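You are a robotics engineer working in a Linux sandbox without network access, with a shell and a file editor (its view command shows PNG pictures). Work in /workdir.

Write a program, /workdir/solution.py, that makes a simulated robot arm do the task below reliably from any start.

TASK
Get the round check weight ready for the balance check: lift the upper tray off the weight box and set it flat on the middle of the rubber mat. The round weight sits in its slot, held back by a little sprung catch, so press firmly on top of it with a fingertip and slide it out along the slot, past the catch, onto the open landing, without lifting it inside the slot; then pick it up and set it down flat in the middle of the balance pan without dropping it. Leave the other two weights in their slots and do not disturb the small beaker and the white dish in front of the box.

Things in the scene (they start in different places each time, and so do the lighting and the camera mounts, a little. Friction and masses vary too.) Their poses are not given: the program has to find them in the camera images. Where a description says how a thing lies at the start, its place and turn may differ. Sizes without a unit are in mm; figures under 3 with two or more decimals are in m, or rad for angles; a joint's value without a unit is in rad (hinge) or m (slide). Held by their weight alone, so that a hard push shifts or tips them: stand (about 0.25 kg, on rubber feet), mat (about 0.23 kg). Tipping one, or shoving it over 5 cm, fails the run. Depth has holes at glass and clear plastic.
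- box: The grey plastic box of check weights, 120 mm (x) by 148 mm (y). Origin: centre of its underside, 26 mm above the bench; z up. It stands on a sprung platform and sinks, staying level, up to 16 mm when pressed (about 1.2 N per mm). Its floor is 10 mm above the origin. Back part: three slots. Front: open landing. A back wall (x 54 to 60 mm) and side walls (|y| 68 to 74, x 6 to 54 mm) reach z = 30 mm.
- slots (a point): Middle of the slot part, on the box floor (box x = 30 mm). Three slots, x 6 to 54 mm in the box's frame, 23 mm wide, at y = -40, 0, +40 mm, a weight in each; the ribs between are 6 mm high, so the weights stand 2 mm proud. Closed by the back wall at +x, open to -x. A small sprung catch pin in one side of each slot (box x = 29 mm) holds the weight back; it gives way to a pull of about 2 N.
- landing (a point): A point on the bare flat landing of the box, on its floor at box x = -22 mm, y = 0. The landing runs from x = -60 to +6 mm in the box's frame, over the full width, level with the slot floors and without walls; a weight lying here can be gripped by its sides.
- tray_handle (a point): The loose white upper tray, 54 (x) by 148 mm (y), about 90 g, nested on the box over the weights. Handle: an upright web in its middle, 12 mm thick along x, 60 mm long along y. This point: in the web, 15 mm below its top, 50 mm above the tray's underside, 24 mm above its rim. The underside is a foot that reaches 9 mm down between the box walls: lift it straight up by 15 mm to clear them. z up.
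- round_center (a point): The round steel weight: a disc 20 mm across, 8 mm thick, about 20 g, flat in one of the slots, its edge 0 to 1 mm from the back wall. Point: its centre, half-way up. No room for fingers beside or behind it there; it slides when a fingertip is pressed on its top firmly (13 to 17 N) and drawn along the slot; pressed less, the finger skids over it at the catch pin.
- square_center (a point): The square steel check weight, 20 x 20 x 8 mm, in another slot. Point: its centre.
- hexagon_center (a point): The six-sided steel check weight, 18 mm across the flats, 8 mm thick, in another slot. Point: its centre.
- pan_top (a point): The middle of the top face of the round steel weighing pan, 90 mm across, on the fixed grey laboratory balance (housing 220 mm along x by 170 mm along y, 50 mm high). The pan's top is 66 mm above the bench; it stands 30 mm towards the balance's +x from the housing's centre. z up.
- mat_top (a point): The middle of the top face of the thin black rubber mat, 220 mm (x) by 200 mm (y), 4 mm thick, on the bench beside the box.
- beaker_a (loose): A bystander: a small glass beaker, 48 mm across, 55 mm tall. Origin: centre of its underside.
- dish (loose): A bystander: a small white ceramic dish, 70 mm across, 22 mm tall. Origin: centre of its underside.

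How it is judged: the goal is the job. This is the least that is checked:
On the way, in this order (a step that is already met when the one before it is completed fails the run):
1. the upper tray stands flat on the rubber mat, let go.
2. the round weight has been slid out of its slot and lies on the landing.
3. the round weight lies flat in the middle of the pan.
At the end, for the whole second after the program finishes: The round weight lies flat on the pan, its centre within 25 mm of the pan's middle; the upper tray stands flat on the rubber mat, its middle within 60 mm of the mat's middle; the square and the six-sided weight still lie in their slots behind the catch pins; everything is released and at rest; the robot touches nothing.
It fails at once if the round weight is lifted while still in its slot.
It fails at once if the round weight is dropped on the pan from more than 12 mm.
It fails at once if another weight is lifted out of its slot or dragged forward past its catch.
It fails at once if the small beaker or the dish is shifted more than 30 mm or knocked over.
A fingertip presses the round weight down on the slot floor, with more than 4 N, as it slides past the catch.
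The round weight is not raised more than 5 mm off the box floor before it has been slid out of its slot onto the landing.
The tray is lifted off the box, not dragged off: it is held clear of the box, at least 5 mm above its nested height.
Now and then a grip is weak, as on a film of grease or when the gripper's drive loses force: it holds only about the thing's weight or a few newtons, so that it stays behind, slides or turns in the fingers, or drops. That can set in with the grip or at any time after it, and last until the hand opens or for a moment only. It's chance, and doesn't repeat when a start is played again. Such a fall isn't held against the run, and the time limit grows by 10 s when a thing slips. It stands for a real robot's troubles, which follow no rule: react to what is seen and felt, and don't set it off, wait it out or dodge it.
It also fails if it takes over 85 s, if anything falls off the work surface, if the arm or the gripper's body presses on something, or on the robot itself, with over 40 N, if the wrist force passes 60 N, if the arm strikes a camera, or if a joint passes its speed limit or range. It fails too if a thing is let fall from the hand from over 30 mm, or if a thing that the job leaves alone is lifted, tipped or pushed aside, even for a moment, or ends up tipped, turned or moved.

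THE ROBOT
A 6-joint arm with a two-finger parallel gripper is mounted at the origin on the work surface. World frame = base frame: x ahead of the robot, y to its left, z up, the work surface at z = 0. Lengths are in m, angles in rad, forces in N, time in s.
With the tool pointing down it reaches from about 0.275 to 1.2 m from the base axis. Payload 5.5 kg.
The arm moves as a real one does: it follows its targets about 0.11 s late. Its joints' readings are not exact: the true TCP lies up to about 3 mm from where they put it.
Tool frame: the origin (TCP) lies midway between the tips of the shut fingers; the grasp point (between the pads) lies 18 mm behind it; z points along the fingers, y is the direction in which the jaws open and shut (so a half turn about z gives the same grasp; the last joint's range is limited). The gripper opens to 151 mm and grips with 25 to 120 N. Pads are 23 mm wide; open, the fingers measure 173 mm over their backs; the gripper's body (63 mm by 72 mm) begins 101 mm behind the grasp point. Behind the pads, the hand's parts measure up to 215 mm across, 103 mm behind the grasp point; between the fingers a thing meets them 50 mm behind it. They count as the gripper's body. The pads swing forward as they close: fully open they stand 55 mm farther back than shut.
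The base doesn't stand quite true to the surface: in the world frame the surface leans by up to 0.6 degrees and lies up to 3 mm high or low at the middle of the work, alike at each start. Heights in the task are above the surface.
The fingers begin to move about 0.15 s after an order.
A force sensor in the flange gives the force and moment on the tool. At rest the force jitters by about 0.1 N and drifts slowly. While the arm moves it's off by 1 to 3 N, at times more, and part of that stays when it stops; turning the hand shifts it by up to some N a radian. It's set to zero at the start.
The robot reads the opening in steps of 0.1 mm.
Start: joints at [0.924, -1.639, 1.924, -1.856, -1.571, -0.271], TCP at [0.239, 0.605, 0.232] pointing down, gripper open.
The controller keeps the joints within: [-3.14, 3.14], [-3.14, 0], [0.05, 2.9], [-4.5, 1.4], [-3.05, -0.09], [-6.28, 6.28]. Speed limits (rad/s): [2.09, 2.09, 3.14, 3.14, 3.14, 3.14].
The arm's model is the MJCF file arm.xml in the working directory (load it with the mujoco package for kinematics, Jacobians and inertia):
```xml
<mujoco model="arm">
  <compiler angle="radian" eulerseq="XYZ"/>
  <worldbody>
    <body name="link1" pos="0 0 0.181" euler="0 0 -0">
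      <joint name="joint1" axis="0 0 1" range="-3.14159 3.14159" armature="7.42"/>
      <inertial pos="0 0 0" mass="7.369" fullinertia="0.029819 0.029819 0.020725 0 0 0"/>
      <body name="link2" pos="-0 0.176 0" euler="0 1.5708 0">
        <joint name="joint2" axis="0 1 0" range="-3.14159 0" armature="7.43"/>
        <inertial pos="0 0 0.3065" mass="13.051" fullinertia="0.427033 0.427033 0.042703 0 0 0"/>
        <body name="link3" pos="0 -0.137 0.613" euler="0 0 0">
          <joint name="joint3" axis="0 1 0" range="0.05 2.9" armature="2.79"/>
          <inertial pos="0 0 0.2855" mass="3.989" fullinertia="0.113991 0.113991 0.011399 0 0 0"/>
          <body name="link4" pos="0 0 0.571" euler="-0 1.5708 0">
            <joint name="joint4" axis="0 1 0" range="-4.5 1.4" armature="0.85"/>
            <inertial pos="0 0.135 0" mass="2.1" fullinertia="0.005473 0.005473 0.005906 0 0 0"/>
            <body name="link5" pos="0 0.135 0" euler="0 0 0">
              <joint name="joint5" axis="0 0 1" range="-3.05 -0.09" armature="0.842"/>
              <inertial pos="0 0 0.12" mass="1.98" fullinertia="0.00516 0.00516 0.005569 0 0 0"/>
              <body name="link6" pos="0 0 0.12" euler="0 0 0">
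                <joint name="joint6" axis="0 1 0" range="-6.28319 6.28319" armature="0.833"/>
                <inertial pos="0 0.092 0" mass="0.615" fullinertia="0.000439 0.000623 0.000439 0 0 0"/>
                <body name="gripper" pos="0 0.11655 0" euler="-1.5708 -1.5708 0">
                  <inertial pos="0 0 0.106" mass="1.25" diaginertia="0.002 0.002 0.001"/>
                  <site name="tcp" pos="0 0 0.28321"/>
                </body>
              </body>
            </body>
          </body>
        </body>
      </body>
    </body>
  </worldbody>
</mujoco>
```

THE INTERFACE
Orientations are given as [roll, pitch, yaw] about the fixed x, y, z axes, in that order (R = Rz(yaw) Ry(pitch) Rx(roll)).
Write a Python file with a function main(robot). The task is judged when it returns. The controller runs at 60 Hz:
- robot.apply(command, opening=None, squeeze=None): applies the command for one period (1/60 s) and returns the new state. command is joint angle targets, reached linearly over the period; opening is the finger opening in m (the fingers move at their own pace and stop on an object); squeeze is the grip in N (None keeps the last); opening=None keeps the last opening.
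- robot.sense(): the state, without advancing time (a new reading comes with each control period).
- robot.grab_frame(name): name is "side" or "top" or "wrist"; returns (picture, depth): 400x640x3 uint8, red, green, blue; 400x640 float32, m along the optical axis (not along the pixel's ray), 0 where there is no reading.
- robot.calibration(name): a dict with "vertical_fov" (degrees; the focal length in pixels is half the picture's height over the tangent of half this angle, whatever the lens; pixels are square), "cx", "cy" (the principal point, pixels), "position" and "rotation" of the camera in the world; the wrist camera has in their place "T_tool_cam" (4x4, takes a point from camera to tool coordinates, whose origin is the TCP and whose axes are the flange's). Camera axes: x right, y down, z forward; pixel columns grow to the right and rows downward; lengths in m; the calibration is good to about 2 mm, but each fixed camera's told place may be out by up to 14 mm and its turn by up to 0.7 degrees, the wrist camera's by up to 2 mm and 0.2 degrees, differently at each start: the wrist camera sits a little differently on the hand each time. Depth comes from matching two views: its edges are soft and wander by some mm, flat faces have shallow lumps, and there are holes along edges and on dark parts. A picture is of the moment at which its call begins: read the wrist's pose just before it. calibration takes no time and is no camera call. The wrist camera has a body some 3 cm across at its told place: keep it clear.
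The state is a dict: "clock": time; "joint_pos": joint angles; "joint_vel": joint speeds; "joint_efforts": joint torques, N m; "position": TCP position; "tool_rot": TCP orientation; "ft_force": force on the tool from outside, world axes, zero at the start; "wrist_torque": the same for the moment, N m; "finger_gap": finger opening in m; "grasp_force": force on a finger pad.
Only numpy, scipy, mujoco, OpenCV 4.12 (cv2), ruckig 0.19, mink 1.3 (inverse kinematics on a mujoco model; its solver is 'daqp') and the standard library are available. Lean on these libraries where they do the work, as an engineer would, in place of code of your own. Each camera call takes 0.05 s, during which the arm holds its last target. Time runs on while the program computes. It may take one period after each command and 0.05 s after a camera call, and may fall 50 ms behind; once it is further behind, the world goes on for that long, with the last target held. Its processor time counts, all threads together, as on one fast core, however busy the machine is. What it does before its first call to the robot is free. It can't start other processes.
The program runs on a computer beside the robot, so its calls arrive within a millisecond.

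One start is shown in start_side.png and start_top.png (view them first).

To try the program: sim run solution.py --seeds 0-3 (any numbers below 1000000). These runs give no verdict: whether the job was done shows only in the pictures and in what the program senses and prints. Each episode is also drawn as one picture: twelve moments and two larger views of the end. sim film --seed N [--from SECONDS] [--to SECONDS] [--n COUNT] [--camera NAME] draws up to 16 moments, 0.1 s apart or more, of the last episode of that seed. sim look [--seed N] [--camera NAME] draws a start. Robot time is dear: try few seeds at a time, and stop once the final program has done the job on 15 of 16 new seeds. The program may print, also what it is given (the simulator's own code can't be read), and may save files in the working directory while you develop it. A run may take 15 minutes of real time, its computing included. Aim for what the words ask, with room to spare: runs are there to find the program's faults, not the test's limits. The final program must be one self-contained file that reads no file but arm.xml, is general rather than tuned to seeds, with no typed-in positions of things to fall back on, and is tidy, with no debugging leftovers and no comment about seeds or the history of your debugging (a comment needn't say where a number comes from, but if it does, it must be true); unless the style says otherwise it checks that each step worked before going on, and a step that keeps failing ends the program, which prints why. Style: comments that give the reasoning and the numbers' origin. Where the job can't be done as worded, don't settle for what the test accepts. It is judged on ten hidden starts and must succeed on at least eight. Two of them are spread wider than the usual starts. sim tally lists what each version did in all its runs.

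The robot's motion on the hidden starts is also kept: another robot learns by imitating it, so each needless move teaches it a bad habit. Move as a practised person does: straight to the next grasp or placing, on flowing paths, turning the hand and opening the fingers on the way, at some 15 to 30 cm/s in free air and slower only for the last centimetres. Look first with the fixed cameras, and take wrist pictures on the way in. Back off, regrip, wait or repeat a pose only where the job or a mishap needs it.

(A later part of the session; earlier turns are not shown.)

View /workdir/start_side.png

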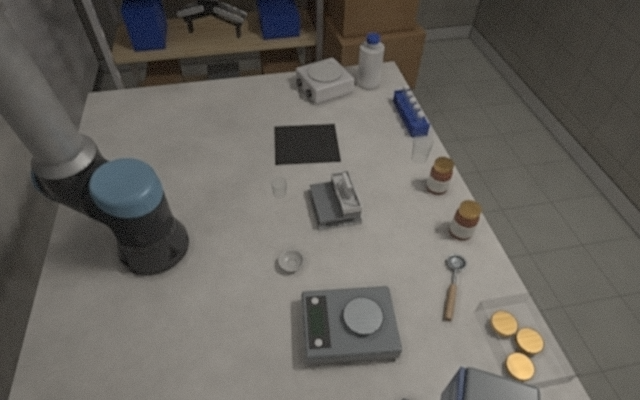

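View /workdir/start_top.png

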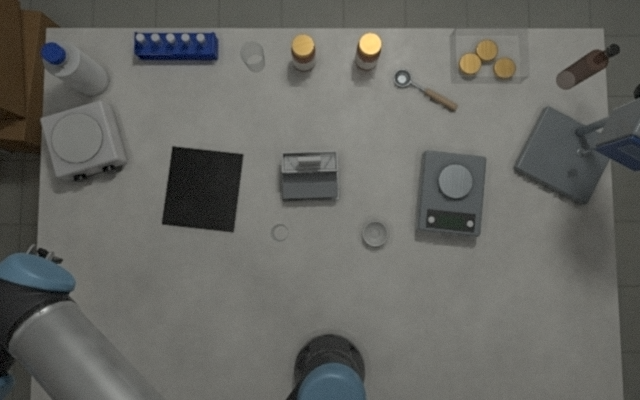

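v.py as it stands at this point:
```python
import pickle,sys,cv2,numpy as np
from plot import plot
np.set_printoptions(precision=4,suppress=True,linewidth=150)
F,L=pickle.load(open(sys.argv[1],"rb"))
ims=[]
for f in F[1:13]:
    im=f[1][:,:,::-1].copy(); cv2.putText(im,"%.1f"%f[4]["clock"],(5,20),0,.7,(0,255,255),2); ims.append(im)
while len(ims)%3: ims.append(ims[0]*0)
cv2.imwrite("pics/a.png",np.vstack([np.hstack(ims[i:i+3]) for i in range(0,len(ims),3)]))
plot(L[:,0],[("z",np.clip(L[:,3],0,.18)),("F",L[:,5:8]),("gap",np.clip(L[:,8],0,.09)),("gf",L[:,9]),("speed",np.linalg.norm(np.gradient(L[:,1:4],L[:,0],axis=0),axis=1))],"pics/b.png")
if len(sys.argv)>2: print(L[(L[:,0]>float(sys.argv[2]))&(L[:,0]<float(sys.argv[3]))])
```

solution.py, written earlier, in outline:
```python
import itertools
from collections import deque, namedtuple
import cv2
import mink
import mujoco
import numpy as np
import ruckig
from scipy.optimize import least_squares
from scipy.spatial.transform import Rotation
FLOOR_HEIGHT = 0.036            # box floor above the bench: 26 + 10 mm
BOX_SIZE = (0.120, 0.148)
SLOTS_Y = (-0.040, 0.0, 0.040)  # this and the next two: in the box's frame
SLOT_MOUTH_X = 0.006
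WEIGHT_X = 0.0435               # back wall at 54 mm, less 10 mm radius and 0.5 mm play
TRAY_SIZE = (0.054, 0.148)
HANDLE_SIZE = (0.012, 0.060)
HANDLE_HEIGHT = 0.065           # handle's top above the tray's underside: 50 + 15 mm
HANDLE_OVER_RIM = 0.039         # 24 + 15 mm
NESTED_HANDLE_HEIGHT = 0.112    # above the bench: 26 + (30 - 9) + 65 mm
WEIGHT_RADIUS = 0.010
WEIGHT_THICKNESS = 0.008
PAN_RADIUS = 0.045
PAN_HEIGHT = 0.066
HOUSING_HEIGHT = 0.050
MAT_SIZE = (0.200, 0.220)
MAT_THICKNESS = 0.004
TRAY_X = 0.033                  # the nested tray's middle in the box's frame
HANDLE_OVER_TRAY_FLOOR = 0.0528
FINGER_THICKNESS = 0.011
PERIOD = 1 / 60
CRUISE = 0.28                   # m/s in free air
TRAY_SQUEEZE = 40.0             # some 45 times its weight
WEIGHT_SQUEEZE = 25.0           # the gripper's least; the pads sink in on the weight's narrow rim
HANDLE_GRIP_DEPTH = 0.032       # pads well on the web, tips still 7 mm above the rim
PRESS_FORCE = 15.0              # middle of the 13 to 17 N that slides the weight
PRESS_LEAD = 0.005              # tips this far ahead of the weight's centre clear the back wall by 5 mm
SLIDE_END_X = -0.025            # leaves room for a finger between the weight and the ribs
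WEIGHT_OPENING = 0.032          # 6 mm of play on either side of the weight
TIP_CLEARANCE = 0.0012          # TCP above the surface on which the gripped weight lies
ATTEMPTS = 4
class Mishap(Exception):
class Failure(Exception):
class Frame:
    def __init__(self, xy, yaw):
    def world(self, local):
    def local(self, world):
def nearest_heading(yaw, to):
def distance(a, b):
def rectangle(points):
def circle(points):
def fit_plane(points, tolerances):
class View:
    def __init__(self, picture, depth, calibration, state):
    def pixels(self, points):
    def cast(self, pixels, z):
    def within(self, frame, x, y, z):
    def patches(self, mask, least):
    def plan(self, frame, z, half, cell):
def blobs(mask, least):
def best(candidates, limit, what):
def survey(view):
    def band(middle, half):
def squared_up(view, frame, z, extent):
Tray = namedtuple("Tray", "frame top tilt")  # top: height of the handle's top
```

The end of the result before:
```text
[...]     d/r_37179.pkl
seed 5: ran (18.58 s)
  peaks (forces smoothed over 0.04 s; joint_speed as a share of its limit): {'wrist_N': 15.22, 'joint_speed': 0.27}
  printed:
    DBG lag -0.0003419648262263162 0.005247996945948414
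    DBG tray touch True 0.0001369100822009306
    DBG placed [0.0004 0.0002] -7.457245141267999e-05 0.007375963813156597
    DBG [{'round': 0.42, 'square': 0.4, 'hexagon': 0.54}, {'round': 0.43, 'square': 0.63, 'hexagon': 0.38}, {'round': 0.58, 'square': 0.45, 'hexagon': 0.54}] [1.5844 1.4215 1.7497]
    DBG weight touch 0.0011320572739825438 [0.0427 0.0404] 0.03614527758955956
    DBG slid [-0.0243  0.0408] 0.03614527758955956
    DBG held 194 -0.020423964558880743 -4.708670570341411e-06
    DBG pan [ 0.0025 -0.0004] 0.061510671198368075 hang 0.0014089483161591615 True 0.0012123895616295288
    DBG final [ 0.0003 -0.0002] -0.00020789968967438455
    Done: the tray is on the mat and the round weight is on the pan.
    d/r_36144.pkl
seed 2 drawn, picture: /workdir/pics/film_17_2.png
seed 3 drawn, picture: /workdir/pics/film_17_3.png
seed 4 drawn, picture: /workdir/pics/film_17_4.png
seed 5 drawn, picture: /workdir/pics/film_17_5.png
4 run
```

```bash
cd /workdir; python v.py d/r_37179.pkl 12.6 13.3
```

View /workdir/pics/a.png

View /workdir/pics/b.png

View /workdir/pics/film_17_4.png

```text
[[12.6167  0.5262  0.0787  0.0402  1.2681  0.9584  0.5902  0.0813  0.0231  0.    ]
 [12.6333  0.5262  0.0787  0.0402  1.2681  0.9113  0.449   0.0949  0.0204  0.0002]
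 [12.65    0.5263  0.0787  0.0402  1.2681  0.5261  0.7563  2.2719  0.0179 15.9465]
 [12.6667  0.5263  0.0787  0.0402  1.2681  0.2511  0.6497  2.6757  0.017  26.7185]
 [12.6833  0.5263  0.0787  0.0403  1.2681  0.4685  0.4099  2.1241  0.017  26.6248]
 [12.7     0.5263  0.0787  0.0403  1.2681  0.0035  0.4514  2.7262  0.017  26.6257]
 [12.7167  0.5264  0.0787  0.0403  1.2681 -0.1208  0.5062  2.4622  0.017  26.6266]
 [12.7333  0.5264  0.0787  0.0403  1.2681  0.2708  0.3935  2.3023  0.017  26.6256]
 [12.75    0.5264  0.0787  0.0403  1.2681  0.0436  0.4351  2.4495  0.017  26.6231]
 [12.7667  0.5264  0.0787  0.0403  1.2681  0.3659  0.4152  2.2082  0.017  26.6183]
 [12.7833  0.5264  0.0787  0.0404  1.2681  0.5787  0.2796  1.9627  0.017  26.6076]
 [12.8     0.5263  0.0787  0.0405  1.2681  0.6906  0.0341  1.4139  0.017  26.5879]
 [12.8167  0.5263  0.0787  0.0406  1.2681  1.4111  0.5009 -0.0877  0.017  26.4   ]
 [12.8333  0.5263  0.0787  0.0409  1.2681  1.3309  0.1526 -1.2262  0.017  26.3776]
 [12.85    0.5262  0.0787  0.0412  1.2681  0.6183  0.15   -1.1795  0.017  26.3643]
 [12.8667  0.5261  0.0787  0.0416  1.2681  0.5505  0.4551 -1.6839  0.017  26.3634]
 [12.8833  0.5261  0.0787  0.0422  1.2681  0.9156  0.7067 -1.9831  0.017  26.3635]
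 [12.9     0.526   0.0788  0.043   1.2681  0.6858  0.1629 -1.5459  0.0174 22.8188]
 [12.9167  0.5259  0.0788  0.044   1.2681  0.084  -0.0557 -1.4007  0.019   6.9877]
 [12.9333  0.5259  0.0788  0.0452  1.2681  0.0605 -0.1517 -1.2307  0.0192  6.0374]
 [12.95    0.5259  0.0788  0.0467  1.268   0.411  -0.1232 -1.511   0.0194  3.7016]
 [12.9667  0.5258  0.0788  0.0483  1.268   0.802  -0.0224 -1.4315  0.0198  1.2794]
 [12.9833  0.5258  0.0788  0.0501  1.2681  1.5991 -0.0996 -0.881   0.0198  1.1447]
 [13.      0.5259  0.0788  0.0521  1.268   1.2739  0.6214 -1.2058  0.0198  0.7568]
 [13.0167  0.5259  0.0788  0.0543  1.2681  0.6749  1.1625 -0.8998  0.0194  0.    ]
 [13.0333  0.5259  0.0788  0.0566  1.2681  0.7723  0.3554 -1.064   0.0167  0.    ]
 [13.05    0.526   0.0788  0.0591  1.2681  0.0697  0.7778 -0.2005  0.0124  0.    ]
 [13.0667  0.526   0.0788  0.0616  1.2681  0.7065  0.6605 -0.5497  0.0082  0.    ]
 [13.0833  0.5261  0.0788  0.0642  1.2681  0.737   0.3826 -0.2917  0.0038  0.    ]
 [13.1     0.5261  0.0788  0.0668  1.2681  0.6876  0.3969 -0.4897  0.0012  0.    ]
 [13.1167  0.5262  0.0788  0.0694  1.2681  0.7743  0.3251 -0.8922  0.0004  0.    ]
 [13.1333  0.5262  0.0789  0.072   1.2681  0.9689  0.0229 -0.6195  0.0001  0.    ]
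 [13.15    0.5263  0.0789  0.0746  1.2681  0.9381 -0.1616 -0.3998  0.      0.    ]
 [13.1667  0.5263  0.0789  0.0772  1.2681  1.141   0.0454 -0.1341  0.      0.    ]
 [13.1833  0.5264  0.079   0.0798  1.2681  1.4237  0.1578 -0.0185  0.      0.    ]
 [13.2     0.5264  0.079   0.0822  1.2681  1.3119  1.1375  0.2246  0.      0.    ]
 [13.2167  0.5264  0.0791  0.0846  1.2681  1.1244  0.3939 -0.2077  0.      0.    ]
 [13.2333  0.5265  0.0792  0.087   1.2681  0.6656  0.6917  0.3444  0.0015  0.    ]
 [13.25    0.5265  0.0792  0.0892  1.2681  1.2242  0.452   0.598   0.0038  0.    ]
 [13.2667  0.5266  0.0793  0.0913  1.2681  0.9824  0.764   1.6981  0.0063  0.    ]
 [13.2833  0.5266  0.0793  0.0932  1.2681  1.0827  1.4188  1.1403  0.009   0.    ]]
```

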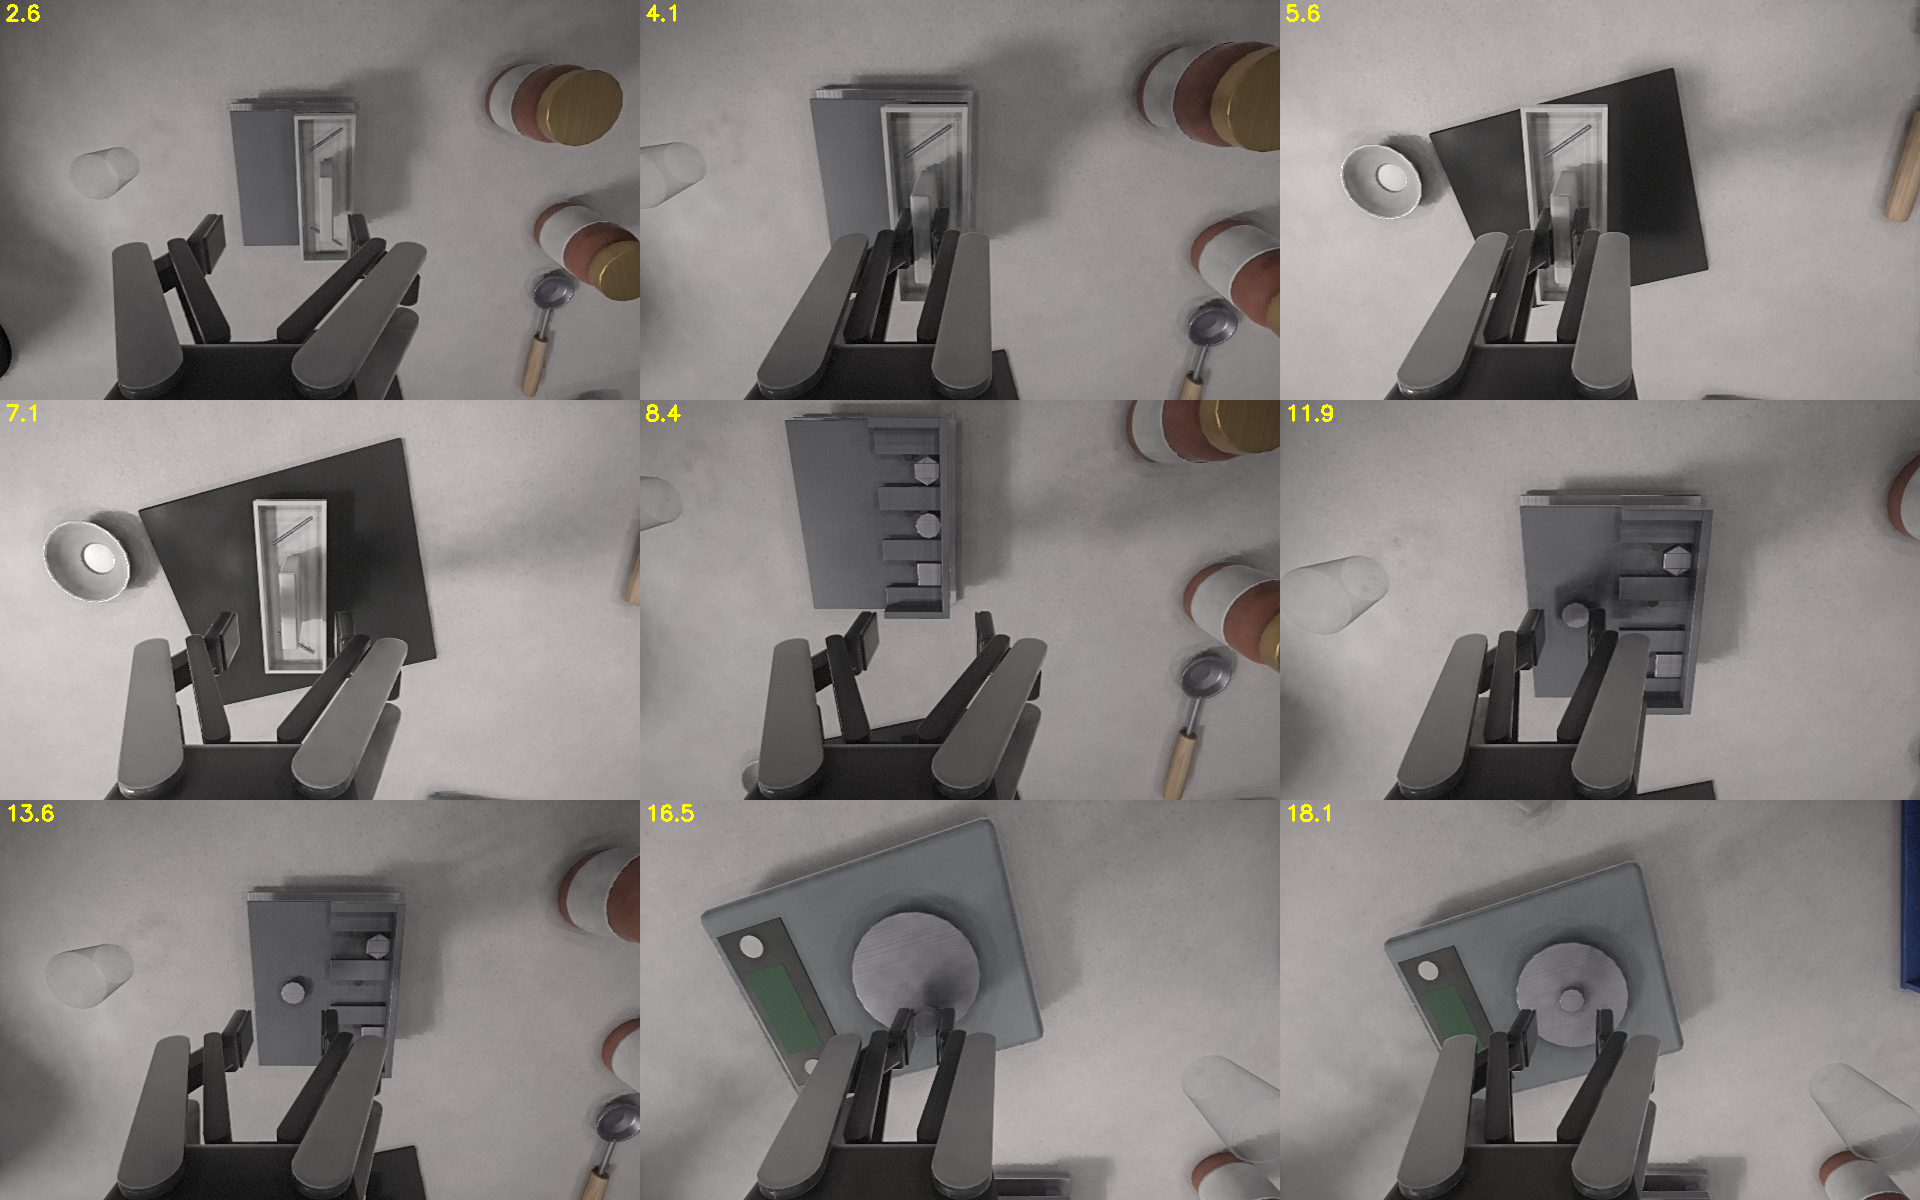

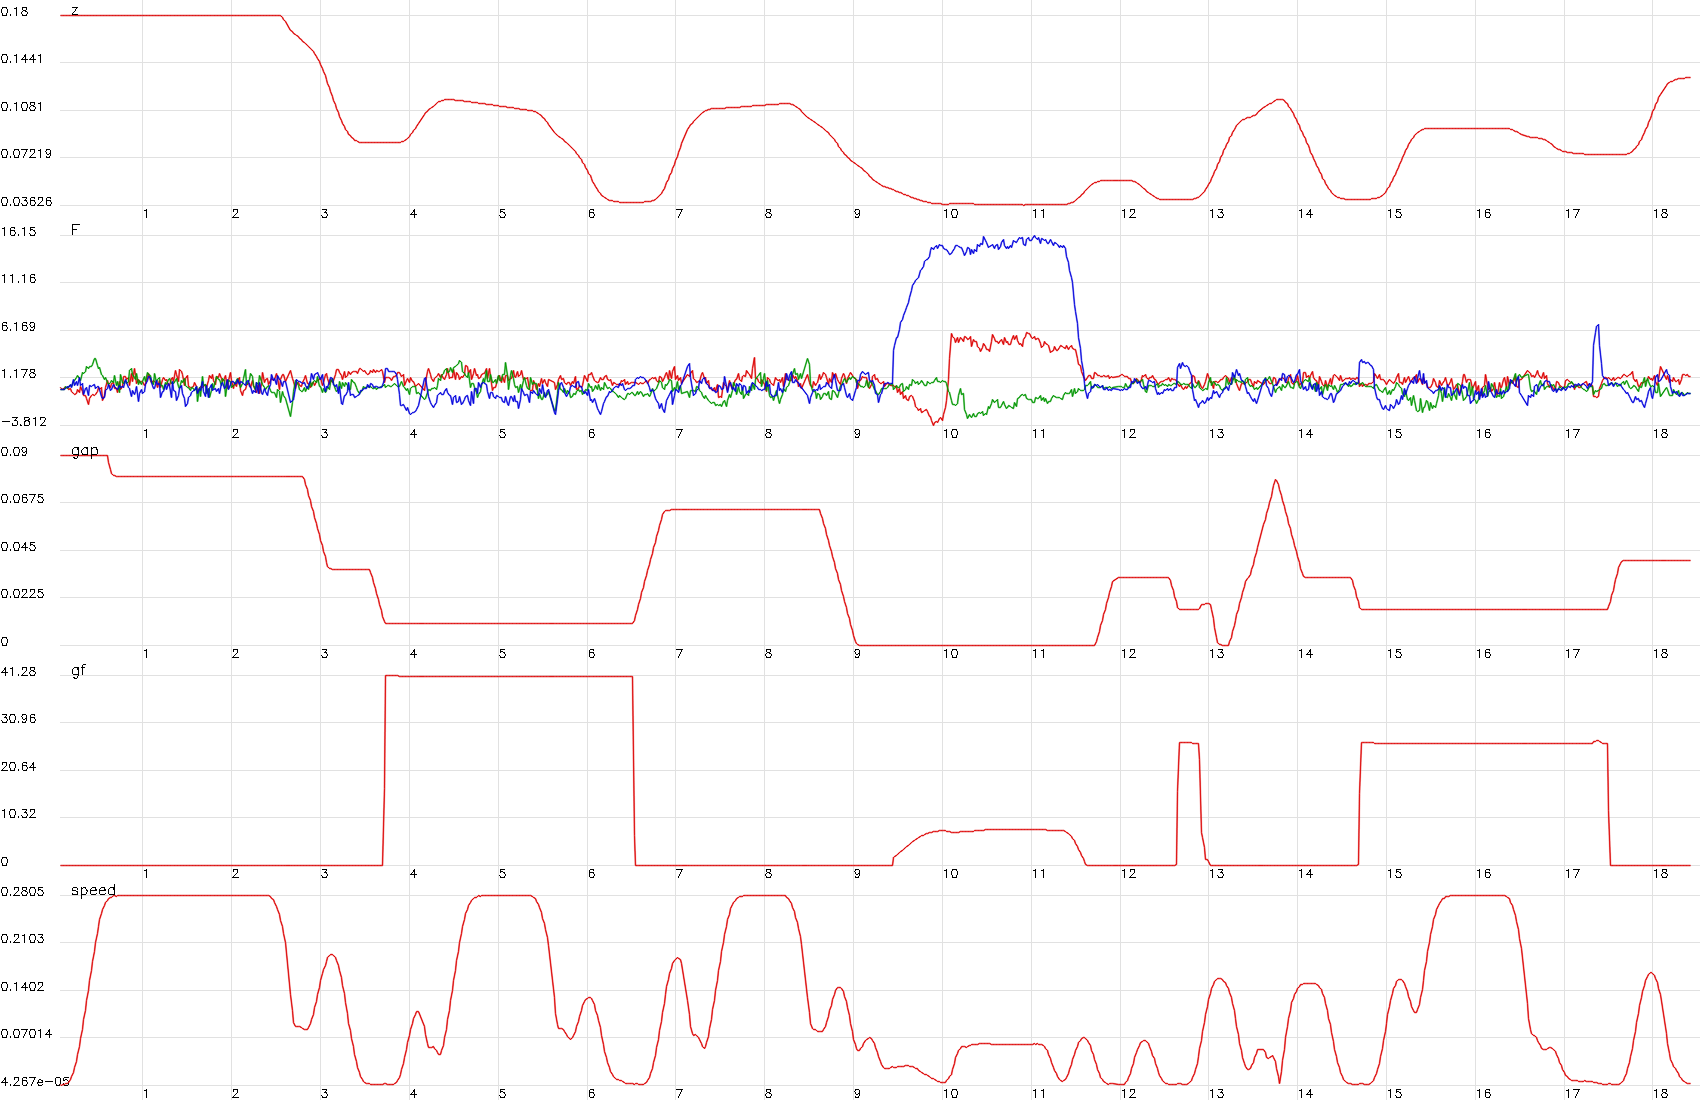

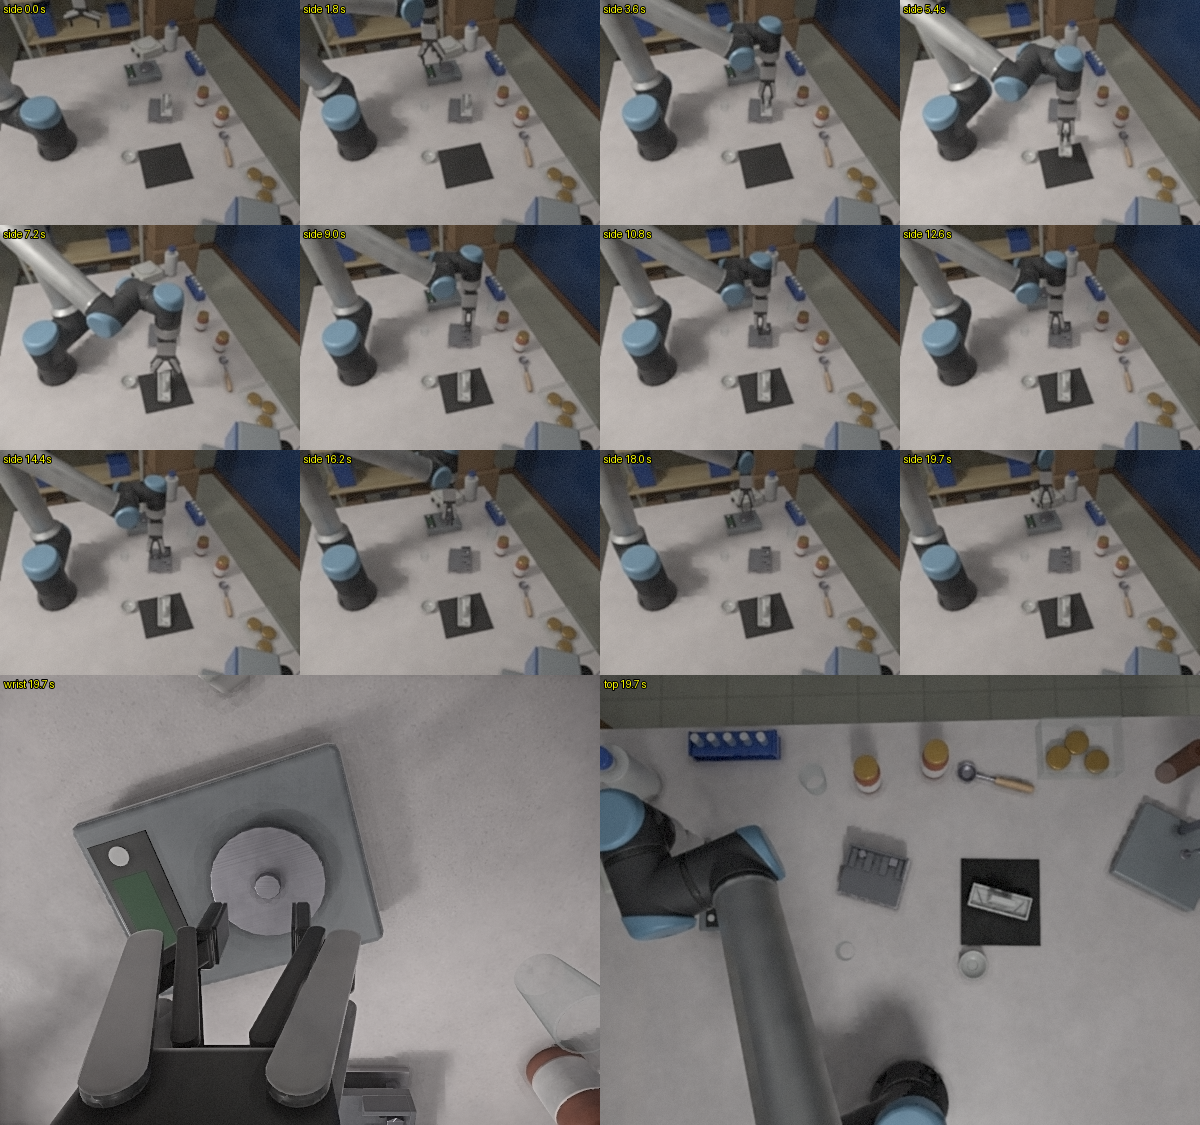

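```bash
cd /workdir; cat > t3.py <<'E'
import solution as S
from solution import *
import pickle,glob,io,contextlib
np.set_printoptions(precision=3,suppress=True,linewidth=170)
def mo(view,frame,z,p,blur,pc,shrink):
    cell, half, search = 0.0004, 0.020, 12
    plan = cv2.GaussianBlur(view.plan(frame, z, half, cell), (0, 0), blur)
    g = np.dstack([cv2.Sobel(plan, cv2.CV_32F, 1, 0), cv2.Sobel(plan, cv2.CV_32F, 0, 1)])
    size = np.linalg.norm(g, axis=2, keepdims=True); w=size/(size+np.percentile(size,pc)); g=g/(size+1e-6)*w**(2/p)
    W = np.lib.stride_tricks.sliding_window_view(g, (2 * search + 1,) * 2, (0, 1))
    O={"r":[outline_of(0,.01-shrink,0)],"s":[outline_of(4,.01-shrink,t) for t in np.radians((-4,0,4))],"h":[outline_of(6,.009-shrink,t) for t in np.radians(range(0,60,6))]}
    out=[]
    for k,os in O.items():
        b=0
        for pts,n in os:
            c,r=(np.round((pts+half)/cell).astype(int)-search).T
            b=max(b,(np.einsum("nkij,nk->nij",W[r,c],n)**p).mean(0).max())
        out.append(b)
    return out
D=[]
for fn in sorted(glob.glob("d/r_*.pkl")):
    F,L=pickle.load(open(fn,"rb")); V=[View(*f[1:]) for f in F]
    b,m,p=survey(V[0]); tr=find_tray(V[1],b.world((.033,0)),.06); yaw=nearest_heading(tr.frame.yaw,b.yaw); box=Frame(Frame(tr.frame.xy,yaw).world((-.033,0)),yaw)
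    b2,fl=find_open_box(V[5],box,tr.top-.076); D.append((V[5],b2,fl)); print(fn,"yaw diff",np.degrees(b2.yaw-box.yaw))
    be=tr.top-.112
    for i,v in enumerate(V[1:]):
        for s in (be-.003,be,be+.003,fl,be+.05,be+.053,be+.066):
            try: c,z=find_disc(v,v.tcp,.4,[s]); l=b2.local(c); (abs(l[0]+.024)>.004 and distance(c,p)>.03) and print("  FP",i,l,z-be)
            except Mishap: pass
for p,blur,pc,sh in [(2,1,70,.0002),(4,1,70,.0002),(8,1,70,.0002),(16,1,70,.0002),(8,1.5,70,.0002),(16,1.5,70,.0002),(8,1,70,0),(8,1,85,.0002),(8,1,50,.0002),(8,1,70,.0004)]:
    mg=[];sl=[]
    for v,b,fl in D:
        M=np.array([mo(v,Frame(b.world((.0435,y)),b.yaw),fl+.008,p,blur,pc,sh) for y in SLOTS_Y])
        T=np.zeros(3)
        for q in itertools.permutations(range(3)): T[q[0]]=max(T[q[0]],sum(M[q[k],k] for k in range(3)))
        T2=np.sort(T); mg.append(T2[2]-T2[1]); r=T.argmax(); sl.append(M[r,0]-M[r,1:].max())
    print(p,blur,pc,sh,np.array(mg),np.array(sl),M[r,0])
E
python t3.py
```

```text
d/r_35349.pkl yaw diff 0.26587194363191635
d/r_35831.pkl yaw diff 0.25584181083575264
d/r_36144.pkl yaw diff -0.11334015908719158
d/r_36399.pkl yaw diff 0.3087416259575014
d/r_37179.pkl yaw diff -0.21539001547635211
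d/r_38624.pkl yaw diff 0.49289035617021515
2 1 70 0.0002 [0.213 0.138 0.165 0.22  0.169 0.193] [0.042 0.099 0.036 0.036 0.007 0.111] 0.5868759663783947
4 1 70 0.0002 [0.254 0.166 0.213 0.279 0.209 0.238] [0.061 0.108 0.059 0.073 0.02  0.129] 0.5553224498922038
8 1 70 0.0002 [0.315 0.2   0.271 0.349 0.27  0.293] [0.087 0.119 0.094 0.122 0.047 0.112] 0.507030334376312
16 1 70 0.0002 [0.378 0.219 0.326 0.425 0.344 0.326] [0.117 0.097 0.111 0.176 0.085 0.076] 0.4409127147117527
8 1.5 70 0.0002 [0.25  0.205 0.246 0.342 0.242 0.247] [0.073 0.111 0.089 0.125 0.052 0.099] 0.47385806145405734
16 1.5 70 0.0002 [0.325 0.236 0.305 0.444 0.325 0.284] [0.113 0.118 0.134 0.194 0.094 0.074] 0.41699852339113974
8 1 70 0 [0.214 0.25  0.214 0.254 0.19  0.195] [ 0.002  0.101  0.034  0.032 -0.029  0.045] 0.4571552637078248
8 1 85 0.0002 [0.27  0.157 0.211 0.275 0.212 0.217] [0.073 0.098 0.077 0.094 0.038 0.081] 0.3310956565414384
8 1 50 0.0002 [0.324 0.215 0.303 0.391 0.287 0.331] [0.086 0.123 0.113 0.141 0.05  0.113] 0.647245718649359
8 1 70 0.0004 [0.322 0.165 0.282 0.335 0.29  0.29 ] [0.151 0.122 0.138 0.167 0.115 0.128] 0.51754673950986
```

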